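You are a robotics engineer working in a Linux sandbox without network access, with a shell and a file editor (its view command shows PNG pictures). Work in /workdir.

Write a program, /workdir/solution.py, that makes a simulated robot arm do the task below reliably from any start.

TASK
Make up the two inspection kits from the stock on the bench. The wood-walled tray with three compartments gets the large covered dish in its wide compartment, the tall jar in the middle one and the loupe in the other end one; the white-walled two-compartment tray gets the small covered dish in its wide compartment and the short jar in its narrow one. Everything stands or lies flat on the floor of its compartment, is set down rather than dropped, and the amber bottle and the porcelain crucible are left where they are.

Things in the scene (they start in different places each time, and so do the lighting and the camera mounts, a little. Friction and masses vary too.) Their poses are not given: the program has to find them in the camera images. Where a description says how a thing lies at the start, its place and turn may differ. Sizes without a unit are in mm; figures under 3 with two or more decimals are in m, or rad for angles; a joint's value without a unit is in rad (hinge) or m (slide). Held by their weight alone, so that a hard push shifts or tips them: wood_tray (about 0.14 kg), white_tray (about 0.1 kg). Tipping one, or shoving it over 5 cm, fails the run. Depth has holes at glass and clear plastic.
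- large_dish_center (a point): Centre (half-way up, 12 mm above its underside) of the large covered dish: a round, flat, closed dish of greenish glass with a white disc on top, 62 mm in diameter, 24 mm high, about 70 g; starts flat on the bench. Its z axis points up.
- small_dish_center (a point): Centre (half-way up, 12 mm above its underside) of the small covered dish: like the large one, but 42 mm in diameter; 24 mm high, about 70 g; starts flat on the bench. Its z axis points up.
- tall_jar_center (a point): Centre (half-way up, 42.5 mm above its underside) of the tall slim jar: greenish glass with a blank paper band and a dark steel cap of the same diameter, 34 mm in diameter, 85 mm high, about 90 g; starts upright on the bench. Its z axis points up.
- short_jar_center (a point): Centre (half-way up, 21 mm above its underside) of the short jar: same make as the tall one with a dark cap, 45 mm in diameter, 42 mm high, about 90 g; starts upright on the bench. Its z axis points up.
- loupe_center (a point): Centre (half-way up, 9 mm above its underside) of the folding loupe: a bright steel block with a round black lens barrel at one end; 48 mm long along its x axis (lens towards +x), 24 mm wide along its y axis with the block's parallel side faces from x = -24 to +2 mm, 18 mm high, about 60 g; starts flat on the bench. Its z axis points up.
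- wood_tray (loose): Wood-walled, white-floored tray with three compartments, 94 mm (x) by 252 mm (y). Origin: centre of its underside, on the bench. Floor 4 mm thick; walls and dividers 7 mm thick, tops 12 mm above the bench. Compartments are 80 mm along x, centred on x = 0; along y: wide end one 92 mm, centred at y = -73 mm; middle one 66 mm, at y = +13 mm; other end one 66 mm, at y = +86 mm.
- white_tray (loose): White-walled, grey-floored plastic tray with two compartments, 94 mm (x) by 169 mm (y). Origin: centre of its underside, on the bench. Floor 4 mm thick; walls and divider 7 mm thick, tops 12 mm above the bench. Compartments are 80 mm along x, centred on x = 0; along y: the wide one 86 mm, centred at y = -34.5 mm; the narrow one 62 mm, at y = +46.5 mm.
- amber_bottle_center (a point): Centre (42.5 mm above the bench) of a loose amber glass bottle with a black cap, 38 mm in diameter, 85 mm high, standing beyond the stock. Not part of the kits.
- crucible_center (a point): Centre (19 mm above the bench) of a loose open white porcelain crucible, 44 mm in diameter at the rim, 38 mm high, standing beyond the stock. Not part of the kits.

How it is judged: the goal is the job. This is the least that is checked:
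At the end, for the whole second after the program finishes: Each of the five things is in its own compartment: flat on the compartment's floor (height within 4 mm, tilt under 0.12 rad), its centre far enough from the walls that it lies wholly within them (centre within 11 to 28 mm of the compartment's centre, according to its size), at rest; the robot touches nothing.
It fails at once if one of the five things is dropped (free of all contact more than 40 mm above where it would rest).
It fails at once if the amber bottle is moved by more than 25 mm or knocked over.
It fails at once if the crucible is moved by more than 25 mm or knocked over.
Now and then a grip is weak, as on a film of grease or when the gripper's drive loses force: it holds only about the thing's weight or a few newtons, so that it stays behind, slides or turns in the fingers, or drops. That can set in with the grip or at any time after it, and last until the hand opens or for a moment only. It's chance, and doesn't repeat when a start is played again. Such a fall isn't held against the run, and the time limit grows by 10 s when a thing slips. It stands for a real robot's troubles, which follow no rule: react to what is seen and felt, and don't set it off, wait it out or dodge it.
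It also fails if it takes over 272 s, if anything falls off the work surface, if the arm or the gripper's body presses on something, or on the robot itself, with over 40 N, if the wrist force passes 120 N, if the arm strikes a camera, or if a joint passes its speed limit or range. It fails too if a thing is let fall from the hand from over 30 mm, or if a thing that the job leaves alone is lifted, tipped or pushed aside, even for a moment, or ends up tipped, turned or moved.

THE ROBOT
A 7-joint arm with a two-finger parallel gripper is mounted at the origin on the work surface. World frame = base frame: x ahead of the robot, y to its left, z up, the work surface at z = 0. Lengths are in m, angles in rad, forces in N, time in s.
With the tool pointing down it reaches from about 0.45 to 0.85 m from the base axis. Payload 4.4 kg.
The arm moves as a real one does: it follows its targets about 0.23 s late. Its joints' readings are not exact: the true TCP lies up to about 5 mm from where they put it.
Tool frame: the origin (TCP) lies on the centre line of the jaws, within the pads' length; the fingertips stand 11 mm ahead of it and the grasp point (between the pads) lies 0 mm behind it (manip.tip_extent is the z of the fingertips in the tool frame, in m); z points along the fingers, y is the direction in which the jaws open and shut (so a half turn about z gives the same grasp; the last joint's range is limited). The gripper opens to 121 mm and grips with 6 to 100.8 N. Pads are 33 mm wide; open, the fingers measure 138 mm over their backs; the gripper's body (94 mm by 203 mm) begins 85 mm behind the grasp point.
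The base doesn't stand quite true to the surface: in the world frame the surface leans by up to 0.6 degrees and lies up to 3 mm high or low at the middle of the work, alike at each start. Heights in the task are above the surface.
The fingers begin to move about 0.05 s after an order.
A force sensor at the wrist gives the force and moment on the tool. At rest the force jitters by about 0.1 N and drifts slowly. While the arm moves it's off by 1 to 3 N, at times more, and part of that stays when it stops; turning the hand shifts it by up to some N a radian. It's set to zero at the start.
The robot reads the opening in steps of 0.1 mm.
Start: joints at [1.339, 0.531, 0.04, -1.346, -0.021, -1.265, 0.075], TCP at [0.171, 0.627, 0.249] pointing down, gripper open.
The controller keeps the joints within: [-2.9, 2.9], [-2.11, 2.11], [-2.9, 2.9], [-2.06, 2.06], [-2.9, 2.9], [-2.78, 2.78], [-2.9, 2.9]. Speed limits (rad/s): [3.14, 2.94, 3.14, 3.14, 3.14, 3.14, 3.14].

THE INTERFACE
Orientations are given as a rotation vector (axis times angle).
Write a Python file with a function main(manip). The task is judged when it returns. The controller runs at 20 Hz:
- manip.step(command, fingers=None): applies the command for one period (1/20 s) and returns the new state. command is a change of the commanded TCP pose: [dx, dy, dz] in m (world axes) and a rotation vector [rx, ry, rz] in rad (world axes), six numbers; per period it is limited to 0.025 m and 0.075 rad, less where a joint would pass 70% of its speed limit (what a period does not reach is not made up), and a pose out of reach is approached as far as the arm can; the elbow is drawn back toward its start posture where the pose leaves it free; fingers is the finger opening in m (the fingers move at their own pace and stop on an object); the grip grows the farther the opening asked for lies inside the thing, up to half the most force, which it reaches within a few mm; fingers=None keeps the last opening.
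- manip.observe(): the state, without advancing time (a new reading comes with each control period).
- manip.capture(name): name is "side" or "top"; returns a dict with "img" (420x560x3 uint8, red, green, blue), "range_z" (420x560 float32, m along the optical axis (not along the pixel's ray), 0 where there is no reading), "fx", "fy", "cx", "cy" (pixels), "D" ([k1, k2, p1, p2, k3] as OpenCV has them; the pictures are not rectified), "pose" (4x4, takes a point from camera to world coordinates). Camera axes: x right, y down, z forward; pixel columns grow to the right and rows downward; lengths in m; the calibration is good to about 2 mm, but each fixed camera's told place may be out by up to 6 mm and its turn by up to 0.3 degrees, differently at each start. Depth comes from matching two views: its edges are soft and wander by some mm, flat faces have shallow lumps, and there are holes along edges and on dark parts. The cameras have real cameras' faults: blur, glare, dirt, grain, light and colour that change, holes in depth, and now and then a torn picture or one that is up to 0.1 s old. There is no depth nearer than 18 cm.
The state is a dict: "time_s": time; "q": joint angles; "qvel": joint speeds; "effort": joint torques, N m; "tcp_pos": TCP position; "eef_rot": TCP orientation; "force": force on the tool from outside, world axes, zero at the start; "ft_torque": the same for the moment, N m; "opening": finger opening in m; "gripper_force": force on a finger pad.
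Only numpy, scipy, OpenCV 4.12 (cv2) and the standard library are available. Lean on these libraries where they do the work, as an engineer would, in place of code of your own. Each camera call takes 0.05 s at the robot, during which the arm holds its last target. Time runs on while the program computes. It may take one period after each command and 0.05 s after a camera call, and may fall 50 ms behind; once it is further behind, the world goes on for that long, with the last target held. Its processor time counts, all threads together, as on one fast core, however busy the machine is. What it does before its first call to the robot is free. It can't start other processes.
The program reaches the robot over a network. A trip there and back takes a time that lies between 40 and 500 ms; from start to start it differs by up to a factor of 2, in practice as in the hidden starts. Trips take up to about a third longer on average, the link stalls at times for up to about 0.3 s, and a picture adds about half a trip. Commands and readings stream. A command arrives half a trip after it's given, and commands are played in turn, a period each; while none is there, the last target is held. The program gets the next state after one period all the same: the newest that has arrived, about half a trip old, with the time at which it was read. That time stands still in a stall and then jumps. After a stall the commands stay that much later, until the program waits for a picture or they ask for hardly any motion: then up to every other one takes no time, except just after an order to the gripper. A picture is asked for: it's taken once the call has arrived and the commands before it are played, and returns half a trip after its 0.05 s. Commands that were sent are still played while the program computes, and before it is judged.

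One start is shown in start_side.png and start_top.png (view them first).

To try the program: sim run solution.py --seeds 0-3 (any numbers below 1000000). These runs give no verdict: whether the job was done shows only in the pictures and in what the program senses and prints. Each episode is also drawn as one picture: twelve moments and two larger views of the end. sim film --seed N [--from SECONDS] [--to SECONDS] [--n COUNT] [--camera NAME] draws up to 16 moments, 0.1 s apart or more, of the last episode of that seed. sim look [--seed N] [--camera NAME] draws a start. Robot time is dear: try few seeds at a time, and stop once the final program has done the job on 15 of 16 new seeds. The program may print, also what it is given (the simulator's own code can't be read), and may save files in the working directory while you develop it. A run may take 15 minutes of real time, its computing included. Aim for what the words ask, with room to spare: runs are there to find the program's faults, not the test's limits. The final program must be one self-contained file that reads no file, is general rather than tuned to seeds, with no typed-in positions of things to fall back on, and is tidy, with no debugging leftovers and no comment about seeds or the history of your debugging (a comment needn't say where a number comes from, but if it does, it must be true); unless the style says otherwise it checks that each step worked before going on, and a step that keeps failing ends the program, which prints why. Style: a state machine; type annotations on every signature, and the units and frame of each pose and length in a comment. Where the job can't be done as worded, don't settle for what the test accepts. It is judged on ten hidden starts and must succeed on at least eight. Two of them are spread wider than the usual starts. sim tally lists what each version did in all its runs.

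View /workdir/start_side.png

View /workdir/start_top.png

```bash
cd /workdir; ls -la; sim --help; sim run --help; sim look --help; nproc; python3 -V
```

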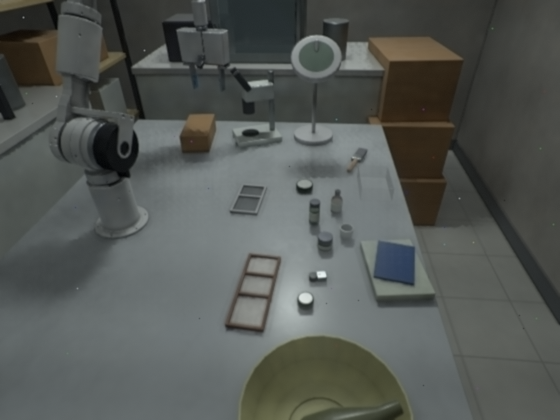

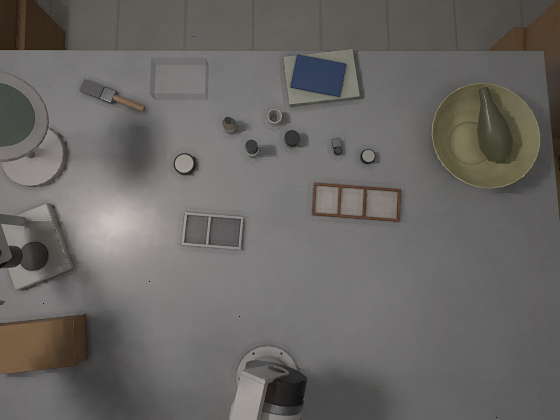

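```text
total 492
drwxr-xr-x  3 agent agent   4096 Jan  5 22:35 .
drwxr-xr-x 23 root  root    4096 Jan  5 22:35 ..
drwxr-xr-x  2 agent agent   4096 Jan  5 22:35 pics
-rw-r--r--  1 agent agent 218886 Jan  1  1970 start_side.png
-rw-r--r--  1 agent agent 269983 Jan  1  1970 start_top.png
usage: sim [-h] {run,look,film,tally} ...

positional arguments:
  {run,look,film,tally}

options:
  -h, --help            show this help message and exit
usage: sim run [-h] [--seeds SEEDS] [--film] program

positional arguments:
  program

options:
  -h, --help     show this help message and exit
  --seeds SEEDS
  --film
usage: sim look [-h] [--seed SEED] [--camera CAMERA]

options:
  -h, --help       show this help message and exit
  --seed SEED
  --camera CAMERA
4
Python 3.13.15
```

```bash
cd /workdir; mkdir -p data; cat > grab.py <<'E'
import numpy as np, pickle, time, os
def main(manip):
    s=manip.observe(); print(s, manip.tip_extent, [a for a in dir(manip) if not a.startswith('_')])
    d={'top':[], 'side':[]}
    for i in range(8):
        for c in d:
            d[c].append(manip.capture(c))
        print(manip.observe()['time_s'])
    print({k:v for k,v in d['top'][0].items() if k not in('img','range_z')})
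    print({k:v for k,v in d['side'][0].items() if k not in('img','range_z')})
    n='data/g_%d.pkl'%(abs(d['top'][0]['pose'][0,3])*1e7)
    print(n)
    pickle.dump(d,open(n,'wb'))
E
sim run grab.py --seeds 0-3; ls data pics; sim tally
```

```text
seed 0: ran (14.32 s)
  peaks (forces smoothed over 0.04 s; joint_speed as a share of its limit): {'wrist_N': 0.03, 'joint_speed': 0.0}
  printed:
    {'time_s': 0.0, 'q': array([ 1.339289  ,  0.53187283,  0.04040104, -1.34647804, -0.02127006,
           -1.26504927,  0.07543107]), 'qvel': array([-0.00397219, -0.00159726, -0.00335026,  0.00035622,  0.00171457,
            0.00516998,  0.00065199]), 'effort': array([-2.21556996e-01, -4.62370529e+01, -2.24177471e+00,  1.67321762e+01,
           -1.05161751e+00, -1.53055766e-02,  3.41782913e-02]), 'tcp_pos': array([0.17054783, 0.62685435, 0.24877756]), 'eef_rot': array([ 2.49549376e+00,  1.90717423e+00, -1.84278997e-03]), 'force': array([0., 0., 0.]), 'ft_torque': array([-0.0036084 , -0.00233405, -0.00542761]), 'gripper_force': 0.0, 'opening': 0.121074} 0.011 ['PlanningError', 'capture', 'observe', 'step', 'tip_extent']
    1.4167
    2.9917
    4.5667
    6.0917
    7.625
    9.3333
    11.0917
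    12.7917
    {'fx': 428.39124999999996, 'fy': 428.39124999999996, 'cx': 276.79625000000004, 'cy': 189.97875, 'D': array([0., 0., 0., 0., 0.]), 'pose': array([[-0.00729979, -0.98796148,  0.15452775,  0.34390504],
           [-0.99996276,  0.00650077, -0.00567541, -0.01294698],
           [ 0.00460254, -0.15456342, -0.98797215,  1.22510195],
           [ 0.        ,  0.        ,  0.        ,  1.        ]])}
    {'fx': 373.2633333333334, 'fy': 373.2633333333334, 'cx': 279.5, 'cy': 209.5, 'D': array([-0.05,  0.06,  0.  ,  0.  ,  0.  ]), 'pose': array([[ 0.99387595,  0.0690137 , -0.08630003,  0.62634939],
           [ 0.11045474, -0.59773749,  0.79404637, -0.92053143],
           [ 0.00321531, -0.79871584, -0.60169981,  0.73900348],
           [ 0.        ,  0.        ,  0.        ,  1.        ]])}
    data/g_3439050.pkl
seed 1: ran (13.96 s)
  peaks (forces smoothed over 0.04 s; joint_speed as a share of its limit): {'wrist_N': 0.03, 'joint_speed': 0.0}
  printed:
    {'time_s': 0.0, 'q': array([ 1.33930895,  0.5318911 ,  0.04037322, -1.34649789, -0.02126442,
           -1.26499652,  0.07539164]), 'qvel': array([-0.00339887, -0.00014123,  0.00412985,  0.00374797,  0.00220671,
            0.00219399,  0.00177524]), 'effort': array([-2.16560754e-01, -4.61998761e+01, -2.22390248e+00,  1.67764310e+01,
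           -1.01850091e+00, -1.02708742e-03,  3.35962029e-02]), 'tcp_pos': array([0.17054993, 0.6268607 , 0.24875931]), 'eef_rot': array([ 2.49546407e+00,  1.90721891e+00, -1.81813887e-03]), 'force': array([0., 0., 0.]), 'ft_torque': array([ 0.00535602, -0.01225432,  0.00362557]), 'gripper_force': 0.0, 'opening': 0.121074} 0.011 ['PlanningError', 'capture', 'observe', 'step', 'tip_extent']
    1.35
    2.8917
    4.5417
    6.175
    7.725
    9.2917
    10.7917
    12.4
    {'fx': 428.39124999999996, 'fy': 428.39124999999996, 'cx': 276.79625000000004, 'cy': 189.97875, 'D': array([0., 0., 0., 0., 0.]), 'pose': array([[-0.01992584, -0.98646359,  0.16276531,  0.32648652],
           [-0.99980063,  0.01987018, -0.00197011, -0.00231312],
           [-0.00129074, -0.16277211, -0.98666285,  1.246203  ],
           [ 0.        ,  0.        ,  0.        ,  1.        ]])}
    {'fx': 373.2633333333334, 'fy': 373.2633333333334, 'cx': 279.5, 'cy': 209.5, 'D': array([-0.05,  0.06,  0.  ,  0.  ,  0.  ]), 'pose': array([[ 0.99567925,  0.03325148, -0.08670165,  0.62597585],
           [ 0.08887623, -0.61176636,  0.78602985, -0.90616065],
           [-0.0269045 , -0.79033933, -0.61207834,  0.75338177],
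           [ 0.        ,  0.        ,  0.        ,  1.        ]])}
    data/g_3264865.pkl
seed 2: ran (13.33 s)
  peaks (forces smoothed over 0.04 s; joint_speed as a share of its limit): {'wrist_N': 0.03, 'joint_speed': 0.0}
  printed:
    {'time_s': 0.0, 'q': array([ 1.33933579,  0.53189179,  0.04038605, -1.3464799 , -0.02128612,
           -1.26498051,  0.07540494]), 'qvel': array([ 0.00239248,  0.00142306,  0.00224633, -0.00250206,  0.00172272,
            0.0001935 ,  0.0005633 ]), 'effort': array([-2.22227679e-01, -4.62340002e+01, -2.27946612e+00,  1.67317707e+01,
           -1.04143254e+00, -1.27824413e-02, -6.03427691e-03]), 'tcp_pos': array([0.17053655, 0.62688124, 0.24876607]), 'eef_rot': array([ 2.49544399e+00,  1.90726442e+00, -1.76383582e-03]), 'force': array([0., 0., 0.]), 'ft_torque': array([ 0.00134889,  0.00703727, -0.00383276]), 'gripper_force': 0.0, 'opening': 0.121074} 0.011 ['PlanningError', 'capture', 'observe', 'step', 'tip_extent']
    1.1917
    2.75
    4.275
    5.8167
    7.3917
    8.8833
    10.35
    11.7333
    {'fx': 428.39124999999996, 'fy': 428.39124999999996, 'cx': 276.79625000000004, 'cy': 189.97875, 'D': array([0., 0., 0., 0., 0.]), 'pose': array([[ 0.01455308, -0.98724088,  0.15856751,  0.33793775],
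           [-0.99946654, -0.01899989, -0.02656381,  0.01465749],
           [ 0.02923765, -0.15809634, -0.98699073,  1.25141558],
           [ 0.        ,  0.        ,  0.        ,  1.        ]])}
    {'fx': 373.2633333333334, 'fy': 373.2633333333334, 'cx': 279.5, 'cy': 209.5, 'D': array([-0.05,  0.06,  0.  ,  0.  ,  0.  ]), 'pose': array([[ 0.99488318,  0.06974889, -0.07309271,  0.62233961],
           [ 0.1007382 , -0.62970905,  0.7702716 , -0.90216613],
           [ 0.00769844, -0.77369349, -0.63351332,  0.77514217],
           [ 0.        ,  0.        ,  0.        ,  1.        ]])}
    data/g_3379377.pkl
seed 3: ran (11.02 s, 0.05 s of it while the program computed)
  peaks (forces smoothed over 0.04 s; joint_speed as a share of its limit): {'wrist_N': 0.03, 'joint_speed': 0.0}
  printed:
    {'time_s': 0.0, 'q': array([ 1.33931645,  0.5318882 ,  0.04036613, -1.34648217, -0.02123758,
           -1.26500702,  0.07541123]), 'qvel': array([ 3.45953084e-04,  2.19685000e-03, -8.76958632e-04, -1.58920736e-03,
           -1.76753807e-04, -3.16753510e-03,  5.20191977e-05]), 'effort': array([-1.84483555e-01, -4.62181244e+01, -2.26005653e+00,  1.66978189e+01,
           -1.04239907e+00,  8.79589633e-03,  4.13551564e-02]), 'tcp_pos': array([0.17054074, 0.62686558, 0.24876628]), 'eef_rot': array([ 2.49550656e+00,  1.90719878e+00, -1.83155282e-03]), 'force': array([0., 0., 0.]), 'ft_torque': array([-0.00356466, -0.00495552, -0.00757786]), 'gripper_force': 0.0, 'opening': 0.121074} 0.011 ['PlanningError', 'capture', 'observe', 'step', 'tip_extent']
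    0.9583
    2.1167
    3.3083
    4.5
    5.7833
    6.9917
    8.1083
    9.475
    {'fx': 428.39124999999996, 'fy': 428.39124999999996, 'cx': 276.79625000000004, 'cy': 189.97875, 'D': array([0., 0., 0., 0., 0.]), 'pose': array([[ 0.02320645, -0.99131866,  0.12941709,  0.35097123],
           [-0.99972346, -0.02251864,  0.00677561, -0.00213813],
           [-0.0038025 , -0.12953854, -0.9915671 ,  1.25232067],
           [ 0.        ,  0.        ,  0.        ,  1.        ]])}
    {'fx': 373.2633333333334, 'fy': 373.2633333333334, 'cx': 279.5, 'cy': 209.5, 'D': array([-0.05,  0.06,  0.  ,  0.  ,  0.  ]), 'pose': array([[ 0.99443822,  0.06693093, -0.08131955,  0.60589875],
           [ 0.10526381, -0.60605911,  0.78842367, -0.89667504],
           [ 0.00348548, -0.79259864, -0.60973375,  0.73971455],
           [ 0.        ,  0.        ,  0.        ,  1.        ]])}
    data/g_3509712.pkl
4 run
data:
g_3264865.pkl
g_3379377.pkl
g_3439050.pkl
g_3509712.pkl

pics:
version 1, grab.py: 4 runs, on seeds 0-3; peak wrist force 0 N, highest fall 0 mm, largest shift of a thing to be left alone 0 mm
The program as it stands hasn't run.
```

```bash
cd /workdir; cat > v.py <<'E'
import pickle,glob,cv2,numpy as np
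fs=['data/g_3439050.pkl','data/g_3264865.pkl','data/g_3379377.pkl','data/g_3509712.pkl']
rows=[]
for f in fs:
    d=pickle.load(open(f,'rb'))
    rows.append(np.hstack([d['top'][0]['img'],d['side'][0]['img']]))
cv2.imwrite('pics/a.png',np.vstack(rows)[...,::-1])
d=pickle.load(open(fs[0],'rb'))
out=[]
for c,(x0,y0) in (('top',(160,90)),('side',(180,170))):
    m=np.median([f['img'] for f in d[c]],0).astype(np.uint8)
    f=d[c][0]
    z=np.array([g['range_z'] for g in d[c]]);z[z==0]=np.nan
    z=np.nanmedian(z,0)
    v,u=np.mgrid[:420,:560]
    K=np.array([[f['fx'],0,f['cx']],[0,f['fy'],f['cy']],[0,0,1]])
    n=cv2.undistortPoints(np.stack([u,v],-1).reshape(-1,1,2).astype(float),K,f['D']).reshape(420,560,2)
    P=np.dstack([n*z[...,None],z])@f['pose'][:3,:3].T+f['pose'][:3,3]
    h=cv2.applyColorMap(np.clip((np.nan_to_num(P[...,2])+.015)/.1*255,0,255).astype(np.uint8),cv2.COLORMAP_TURBO);h[np.isnan(z)]=0
    out.append(np.hstack([cv2.resize(a[y0:y0+170,x0:x0+250],None,fx=4,fy=4,interpolation=cv2.INTER_CUBIC if a is not h else 0) for a in (m[...,::-1],h)]))
cv2.imwrite('pics/b.png',np.vstack(out))
E
python3 v.py 2>/dev/null
```

View /workdir/pics/a.png

View /workdir/pics/b.png

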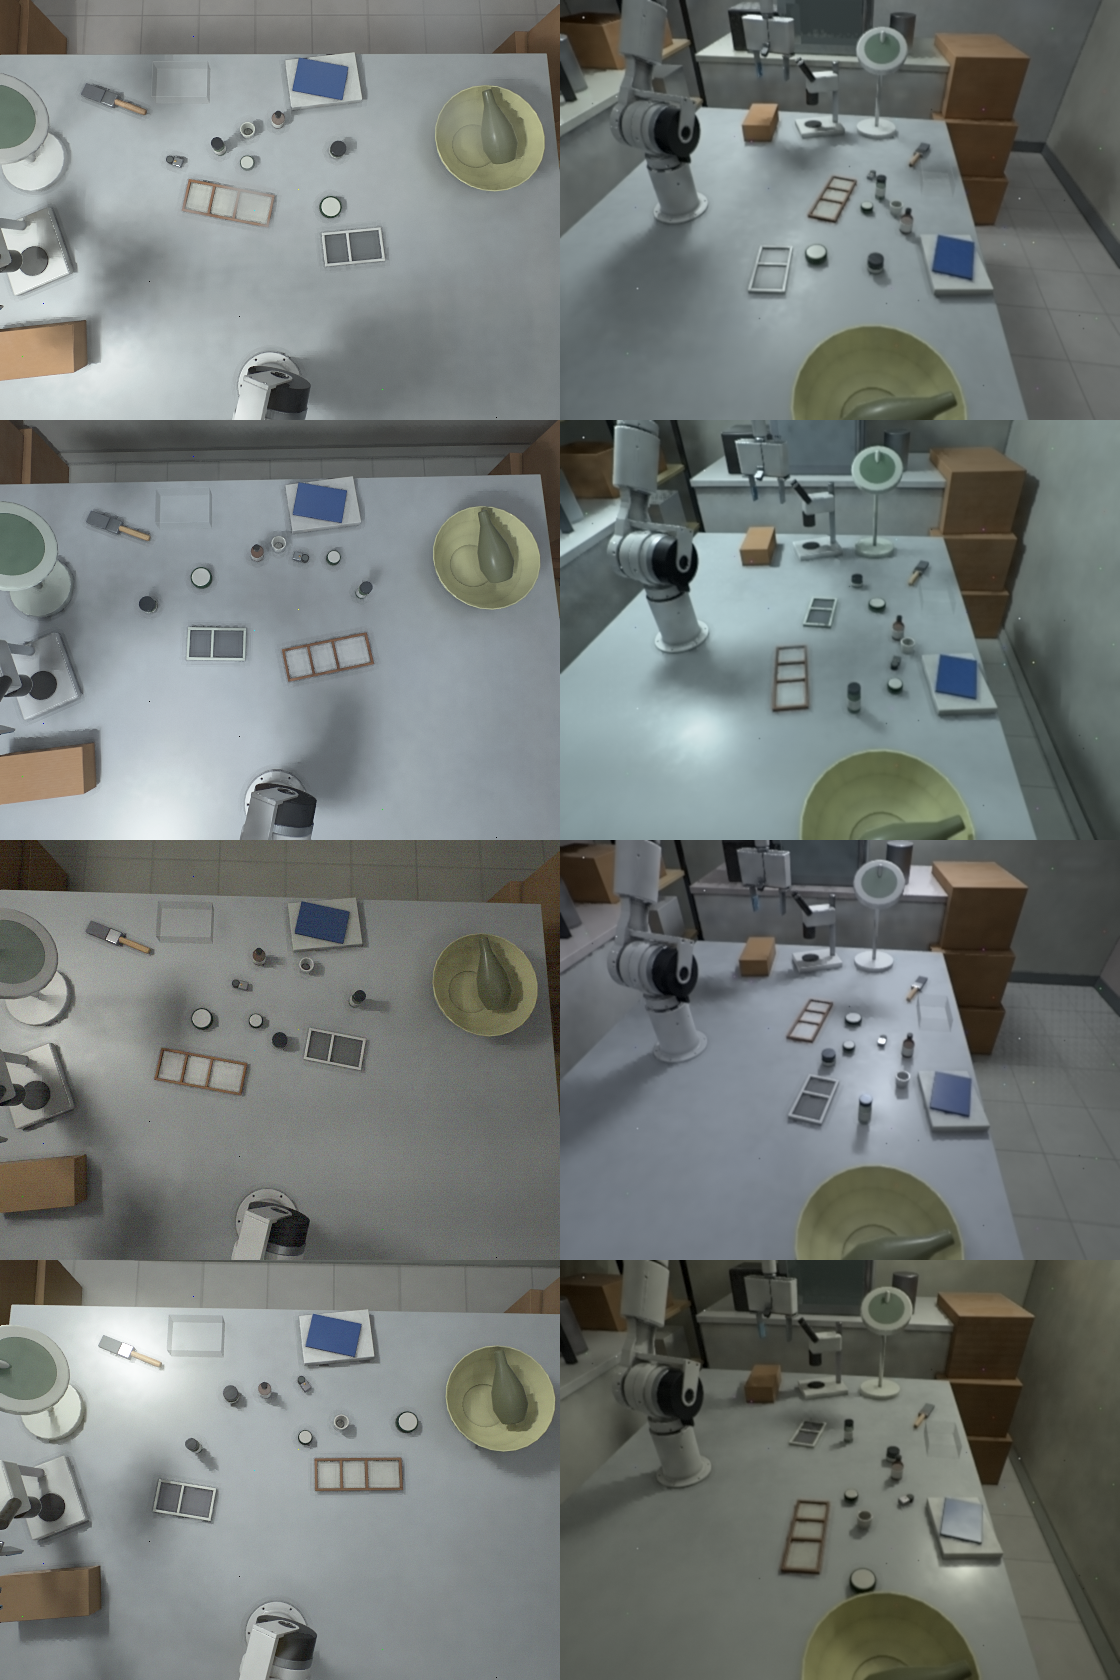

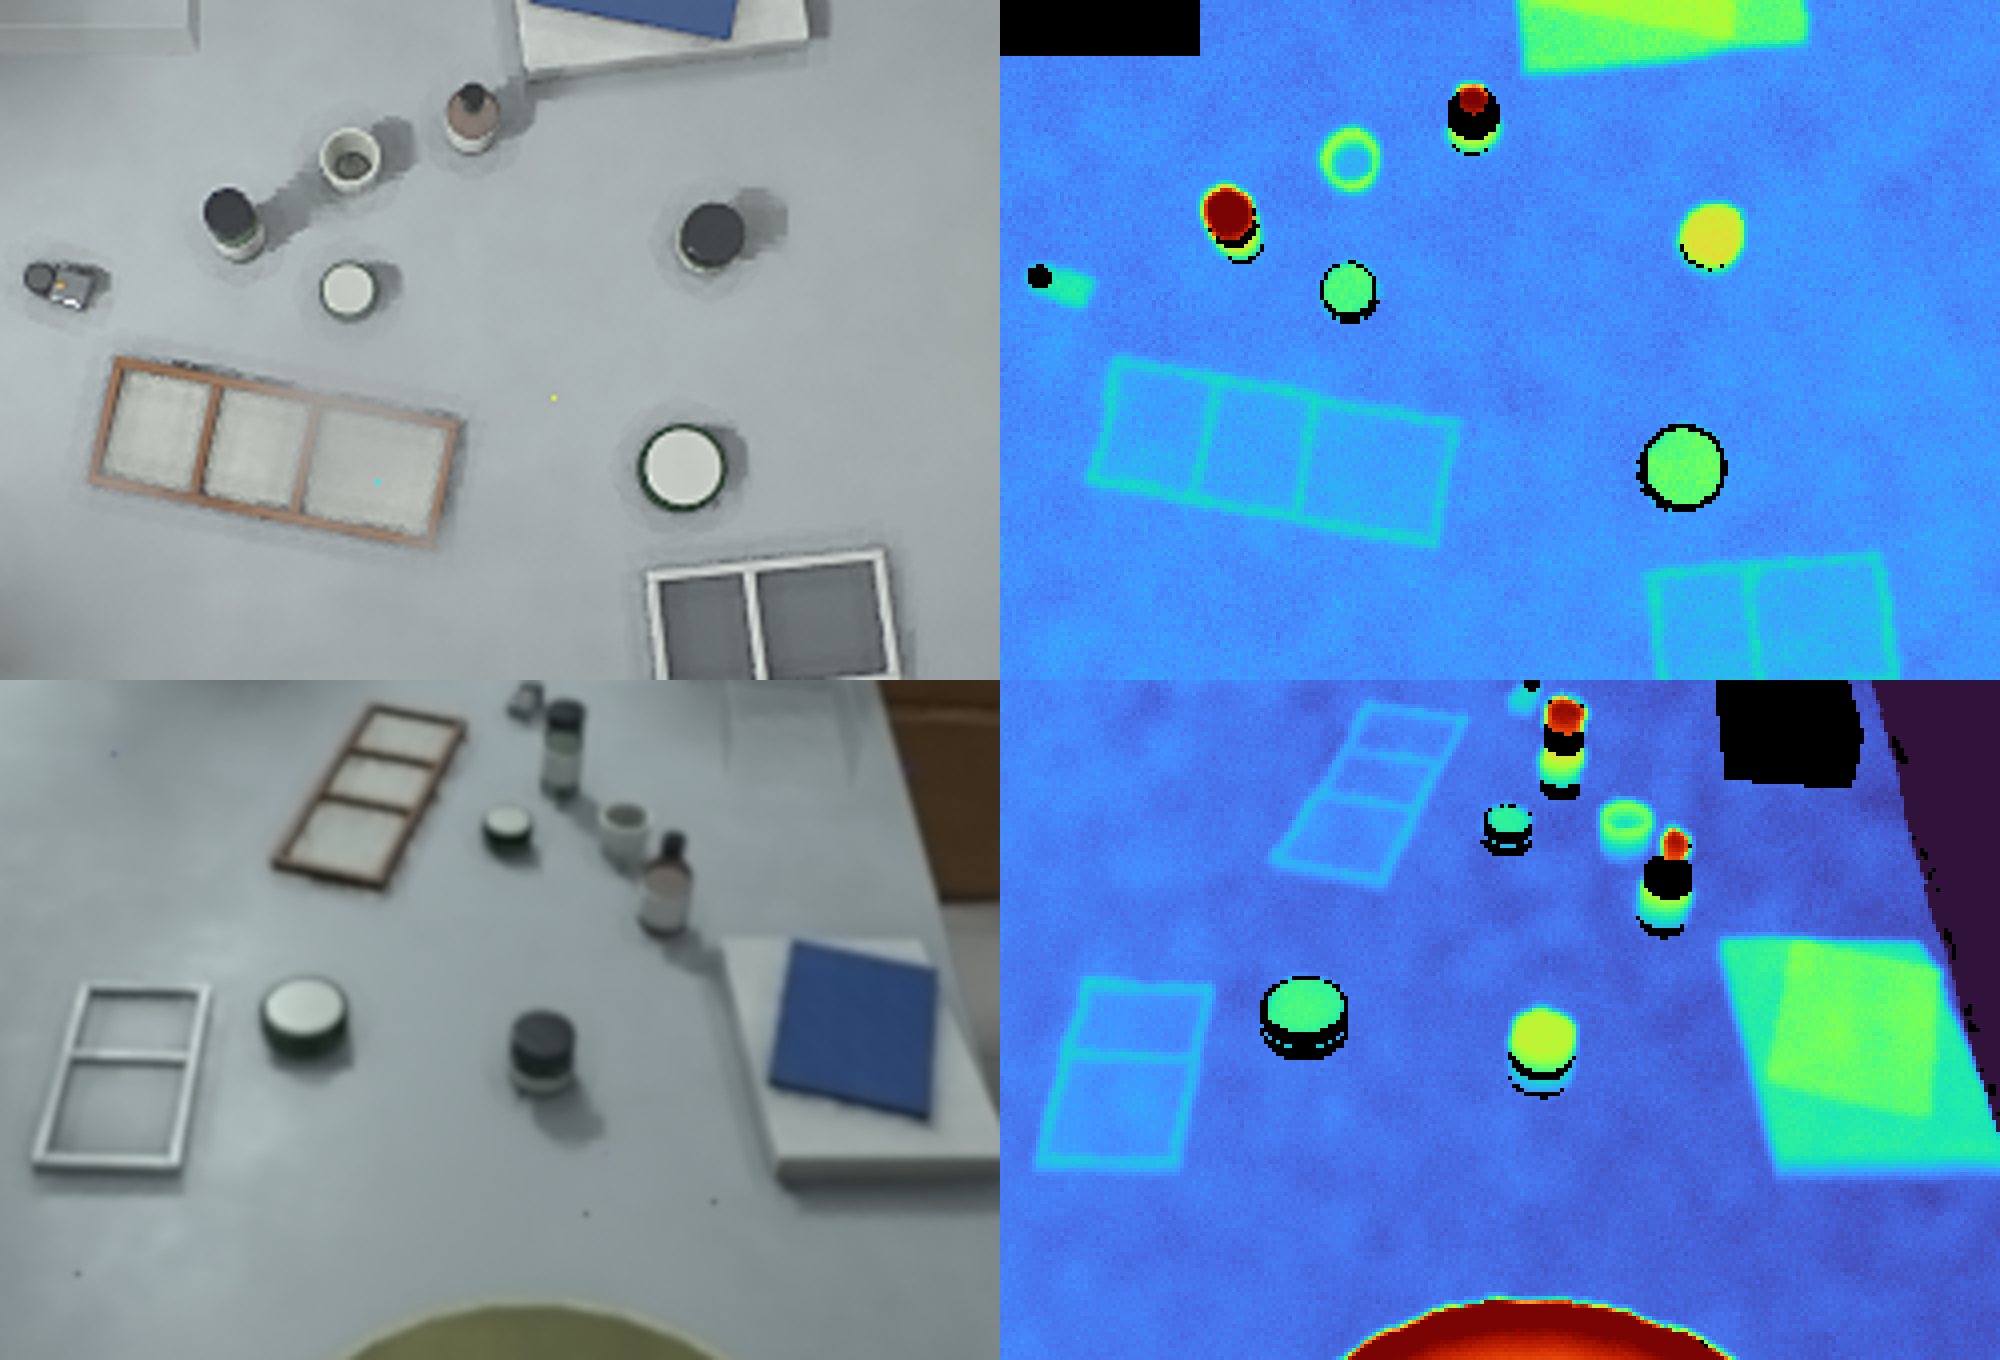

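```bash
cd /workdir; cat > v2.py <<'E'
import pickle,glob,cv2,numpy as np
fs=['data/g_3439050.pkl','data/g_3264865.pkl','data/g_3379377.pkl','data/g_3509712.pkl']
def pts(f,z):
    v,u=np.mgrid[:420,:560]
    K=np.array([[f['fx'],0,f['cx']],[0,f['fy'],f['cy']],[0,0,1]])
    n=cv2.undistortPoints(np.stack([u,v],-1).reshape(-1,1,2).astype(float),K,f['D']).reshape(420,560,2)
    return np.dstack([n*z[...,None],z])@f['pose'][:3,:3].T+f['pose'][:3,3]
rows=[]
for fn in fs:
    d=pickle.load(open(fn,'rb'))
    for c in ('side','top'):
        z=np.array([g['range_z'] for g in d[c]]);z[z==0]=np.nan
        P=pts(d[c][0],np.nanmedian(z,0))
        m=(P[...,0]>.25)&(P[...,0]<.85)&(abs(P[...,1])<.45)&(abs(P[...,2])<.02)
        Q=P[m]
        for t in (.01,.004,.003):
            A=np.c_[Q[:,0]-.6,Q[:,1],np.ones(len(Q))];p=np.linalg.lstsq(A,Q[:,2],rcond=None)[0];r=Q[:,2]-A@p;Q=Q[abs(r)<t]
        print(c,np.round(p*1000,1),r.std(),np.nanmedian(np.nanstd(z,0)[m]),np.round([1000*np.nanmedian((a-np.nanmedian(z,0))[m]) for a in z],1))
    row=[d['top'][0]['img'][80:270,130:430,::-1]]
    for zz in (z[0],np.nanmedian(z[:3],0)):
        P=pts(d['top'][0],zz);h=P[...,2]-(p[0]*(P[...,0]-.6)+p[1]*P[...,1]+p[2])
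        im=cv2.applyColorMap(np.clip((np.nan_to_num(h)+.008)/.06*255,0,255).astype(np.uint8),cv2.COLORMAP_TURBO);im[np.isnan(h)]=0
        row.append(im[80:270,130:430])
    rows.append(cv2.resize(np.hstack(row),None,fx=2.2,fy=2.2,interpolation=0))
cv2.imwrite('pics/a.png',np.vstack(rows))
P=np.concatenate([pts(d[c][0],np.where(d[c][0]['range_z']>0,d[c][0]['range_z'],np.nan)).reshape(-1,3) for c in d])
np.set_printoptions(linewidth=250)
ys=np.arange(.8,-.8,-.05);print('   ',np.round(ys*100).astype(int))
for x in np.arange(.9,0,-.05):
    print(round(x*100),np.array([int(100*np.max(P[(abs(P[:,0]-x)<.025)&(abs(P[:,1]-y)<.025),2],initial=0)) for y in ys]))
E
python3 v2.py 2>/dev/null; for s in 4 5 6 7 8 9 10 11 12; do sim look --seed $s --camera top; done; ls pics
```

View /workdir/pics/a.png

```text
side [-9.1  0.3 -1.9] 0.0012556399996578715 0.0019192678 [ 0. -0.  0. -0.  0. -0.  0.  0.]
top [-4.9 -1.5  3.1] 0.0014338756600870558 0.0022406073 [ 0. -0. -0.  0. -0.  0. -0.  0.]
side [-7.2 -3.4 -5.2] 0.001311386247163764 0.0019112213 [-0.  0.  0. -0.  0. -0.  0. -0.]
top [-7.2  1.9 -3.9] 0.001494352537244771 0.0023277411 [ 0.  0. -0.  0.  0. -0.  0. -0.]
side [ 0.9 -0.7 -4.2] 0.001228329942171863 0.0019570633 [ 0.1  0.  -0.1 -0.   0.  -0.   0.  -0. ]
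top [-1.2 -2.4 -1. ] 0.001490148545505422 0.0023204768 [-0.  0.  0. -0.  0. -0.  0. -0.]
side [-4.1 -8.1 -7.6] 0.0012887475734527389 0.0018677174 [-0.  0.  0.  0.  0. -0.  0. -0.]
top [-5.2 -6.3  2.5] 0.0014695467293270776 0.0023144125 [-0. -0. -0.  0.  0.  0.  0.  0.]
    [ 80  75  70  65  60  55  50  45  40  35  30  25  20  15  10   5   0  -5 -10 -15 -20 -25 -30 -35 -40 -45 -50 -55 -60 -65 -70 -75]
90 [3 1 0 0 0 0 0 0 0 0 0 0 0 0 0 0 0 3 4 4 4 3 1 1 1 1 1 1 1 1 1 1]
85 [ 6 13  3  0  0  2  2  1  0  0  0  0  0  0  0  0  0  3  4  4  4  3  1  1  1  1  2  3  4  4  3  1]
80 [ 0 15 21 22  0  2  2  2  2  1  0  0  0  0  0  0  0  2  3  4  4  3  1  1  1  6 10 10 13 10 10  6]
75 [28 27 31  2 36 33  0  0  2  2  0  0  0  0  0  0  1  2  3  0  0  1  1  1  3  9 10  8 13 12 10 10]
70 [26 26 26 40 42 42 38  0  0  0  0  0  2  4  6  8  0  2  2  1  0  1  1  1  5  9  9  5 12 13  9 10]
65 [20  2 23 42 43 43 36 34  0  0  0  0  2  4  1  3  0  0  1  1  1  1  1  3  3  9  6  4 12 12  9 10]
60 [20 41 42 43 43 42 36 34  0  0  0  0  0  1  1  0  0  1  0  3  3  1  1  3  4  9  9  4 10 11 10 10]
55 [25 26 28 41 42 41 39  0  1  0  6  8  0  0  1  1  1  3  3  1  1  1  1  1  1  7  9  9  8 10 10  8]
50 [ 0  0  0  2  2  0  0  0  0  2  6  9  0  0  0  1  0  0  2  1  1  1  1  1  1  1  1  9 10 10  2  1]
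45 [17 22 28 28  3  0  0  0  0  0  0  0  1  0  0  0  1  0  1  1  2  1  1  2  1  1  1  1  1  1  1  1]
40 [20 23 24 25 24  3  0  0  0  1  1  1  1  0  0  0  1  1  2  1  2  1  1  1  1  1  1  1  1  1  1  1]
35 [ 0  1 23 27 29  3  0  0  0  1  1  1  1  1  0  1  1  1  1  1  1  1  1  1  1  1  1  1  1  1  1  1]
30 [20 26 26 30 45  3  0  0  0  0  1  1  1  0  0  1  1  1  1  1  1  1  1  1  1  1  1  1  1  1  1  1]
25 [25 30 44 46 46 45  0  0  0  1  0  0  1  1  1  1  1  1  1  1  1  1  1  1  1  1  1  1  1  1  1  1]
20 [15 17 46 50 52  0  0  0  0  1  0  1  0  0  1  1  1  1  1  1  1  1  1  1  1  1  1  1  1  1  1  1]
15 [45  8 46 51 52 35  8  0  0  0  0  1  1  1  1  1  1  1  1  1  1  1  1  1  1  1  1  1  1  1  1  1]
10 [44  8 44 45 45  8  8  0  0  1  1  1  1  1 28 37 38 36 33  1  1  1  1  1  1  1  1  1  1  1  1  1]
5 [26  7 44 43  8  8  8  0  0  1  1  0  1 31 32 38 38 36 33  1  1  1  1  1  1  1  1  1  1  1  1  1]
picture: /workdir/pics/look_1.png
picture: /workdir/pics/look_2.png
picture: /workdir/pics/look_3.png
picture: /workdir/pics/look_4.png
picture: /workdir/pics/look_5.png
picture: /workdir/pics/look_6.png
picture: /workdir/pics/look_7.png
picture: /workdir/pics/look_8.png
picture: /workdir/pics/look_9.png
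a.png
b.png
look_1.png
look_2.png
look_3.png
look_4.png
look_5.png
look_6.png
look_7.png
look_8.png
look_9.png
```

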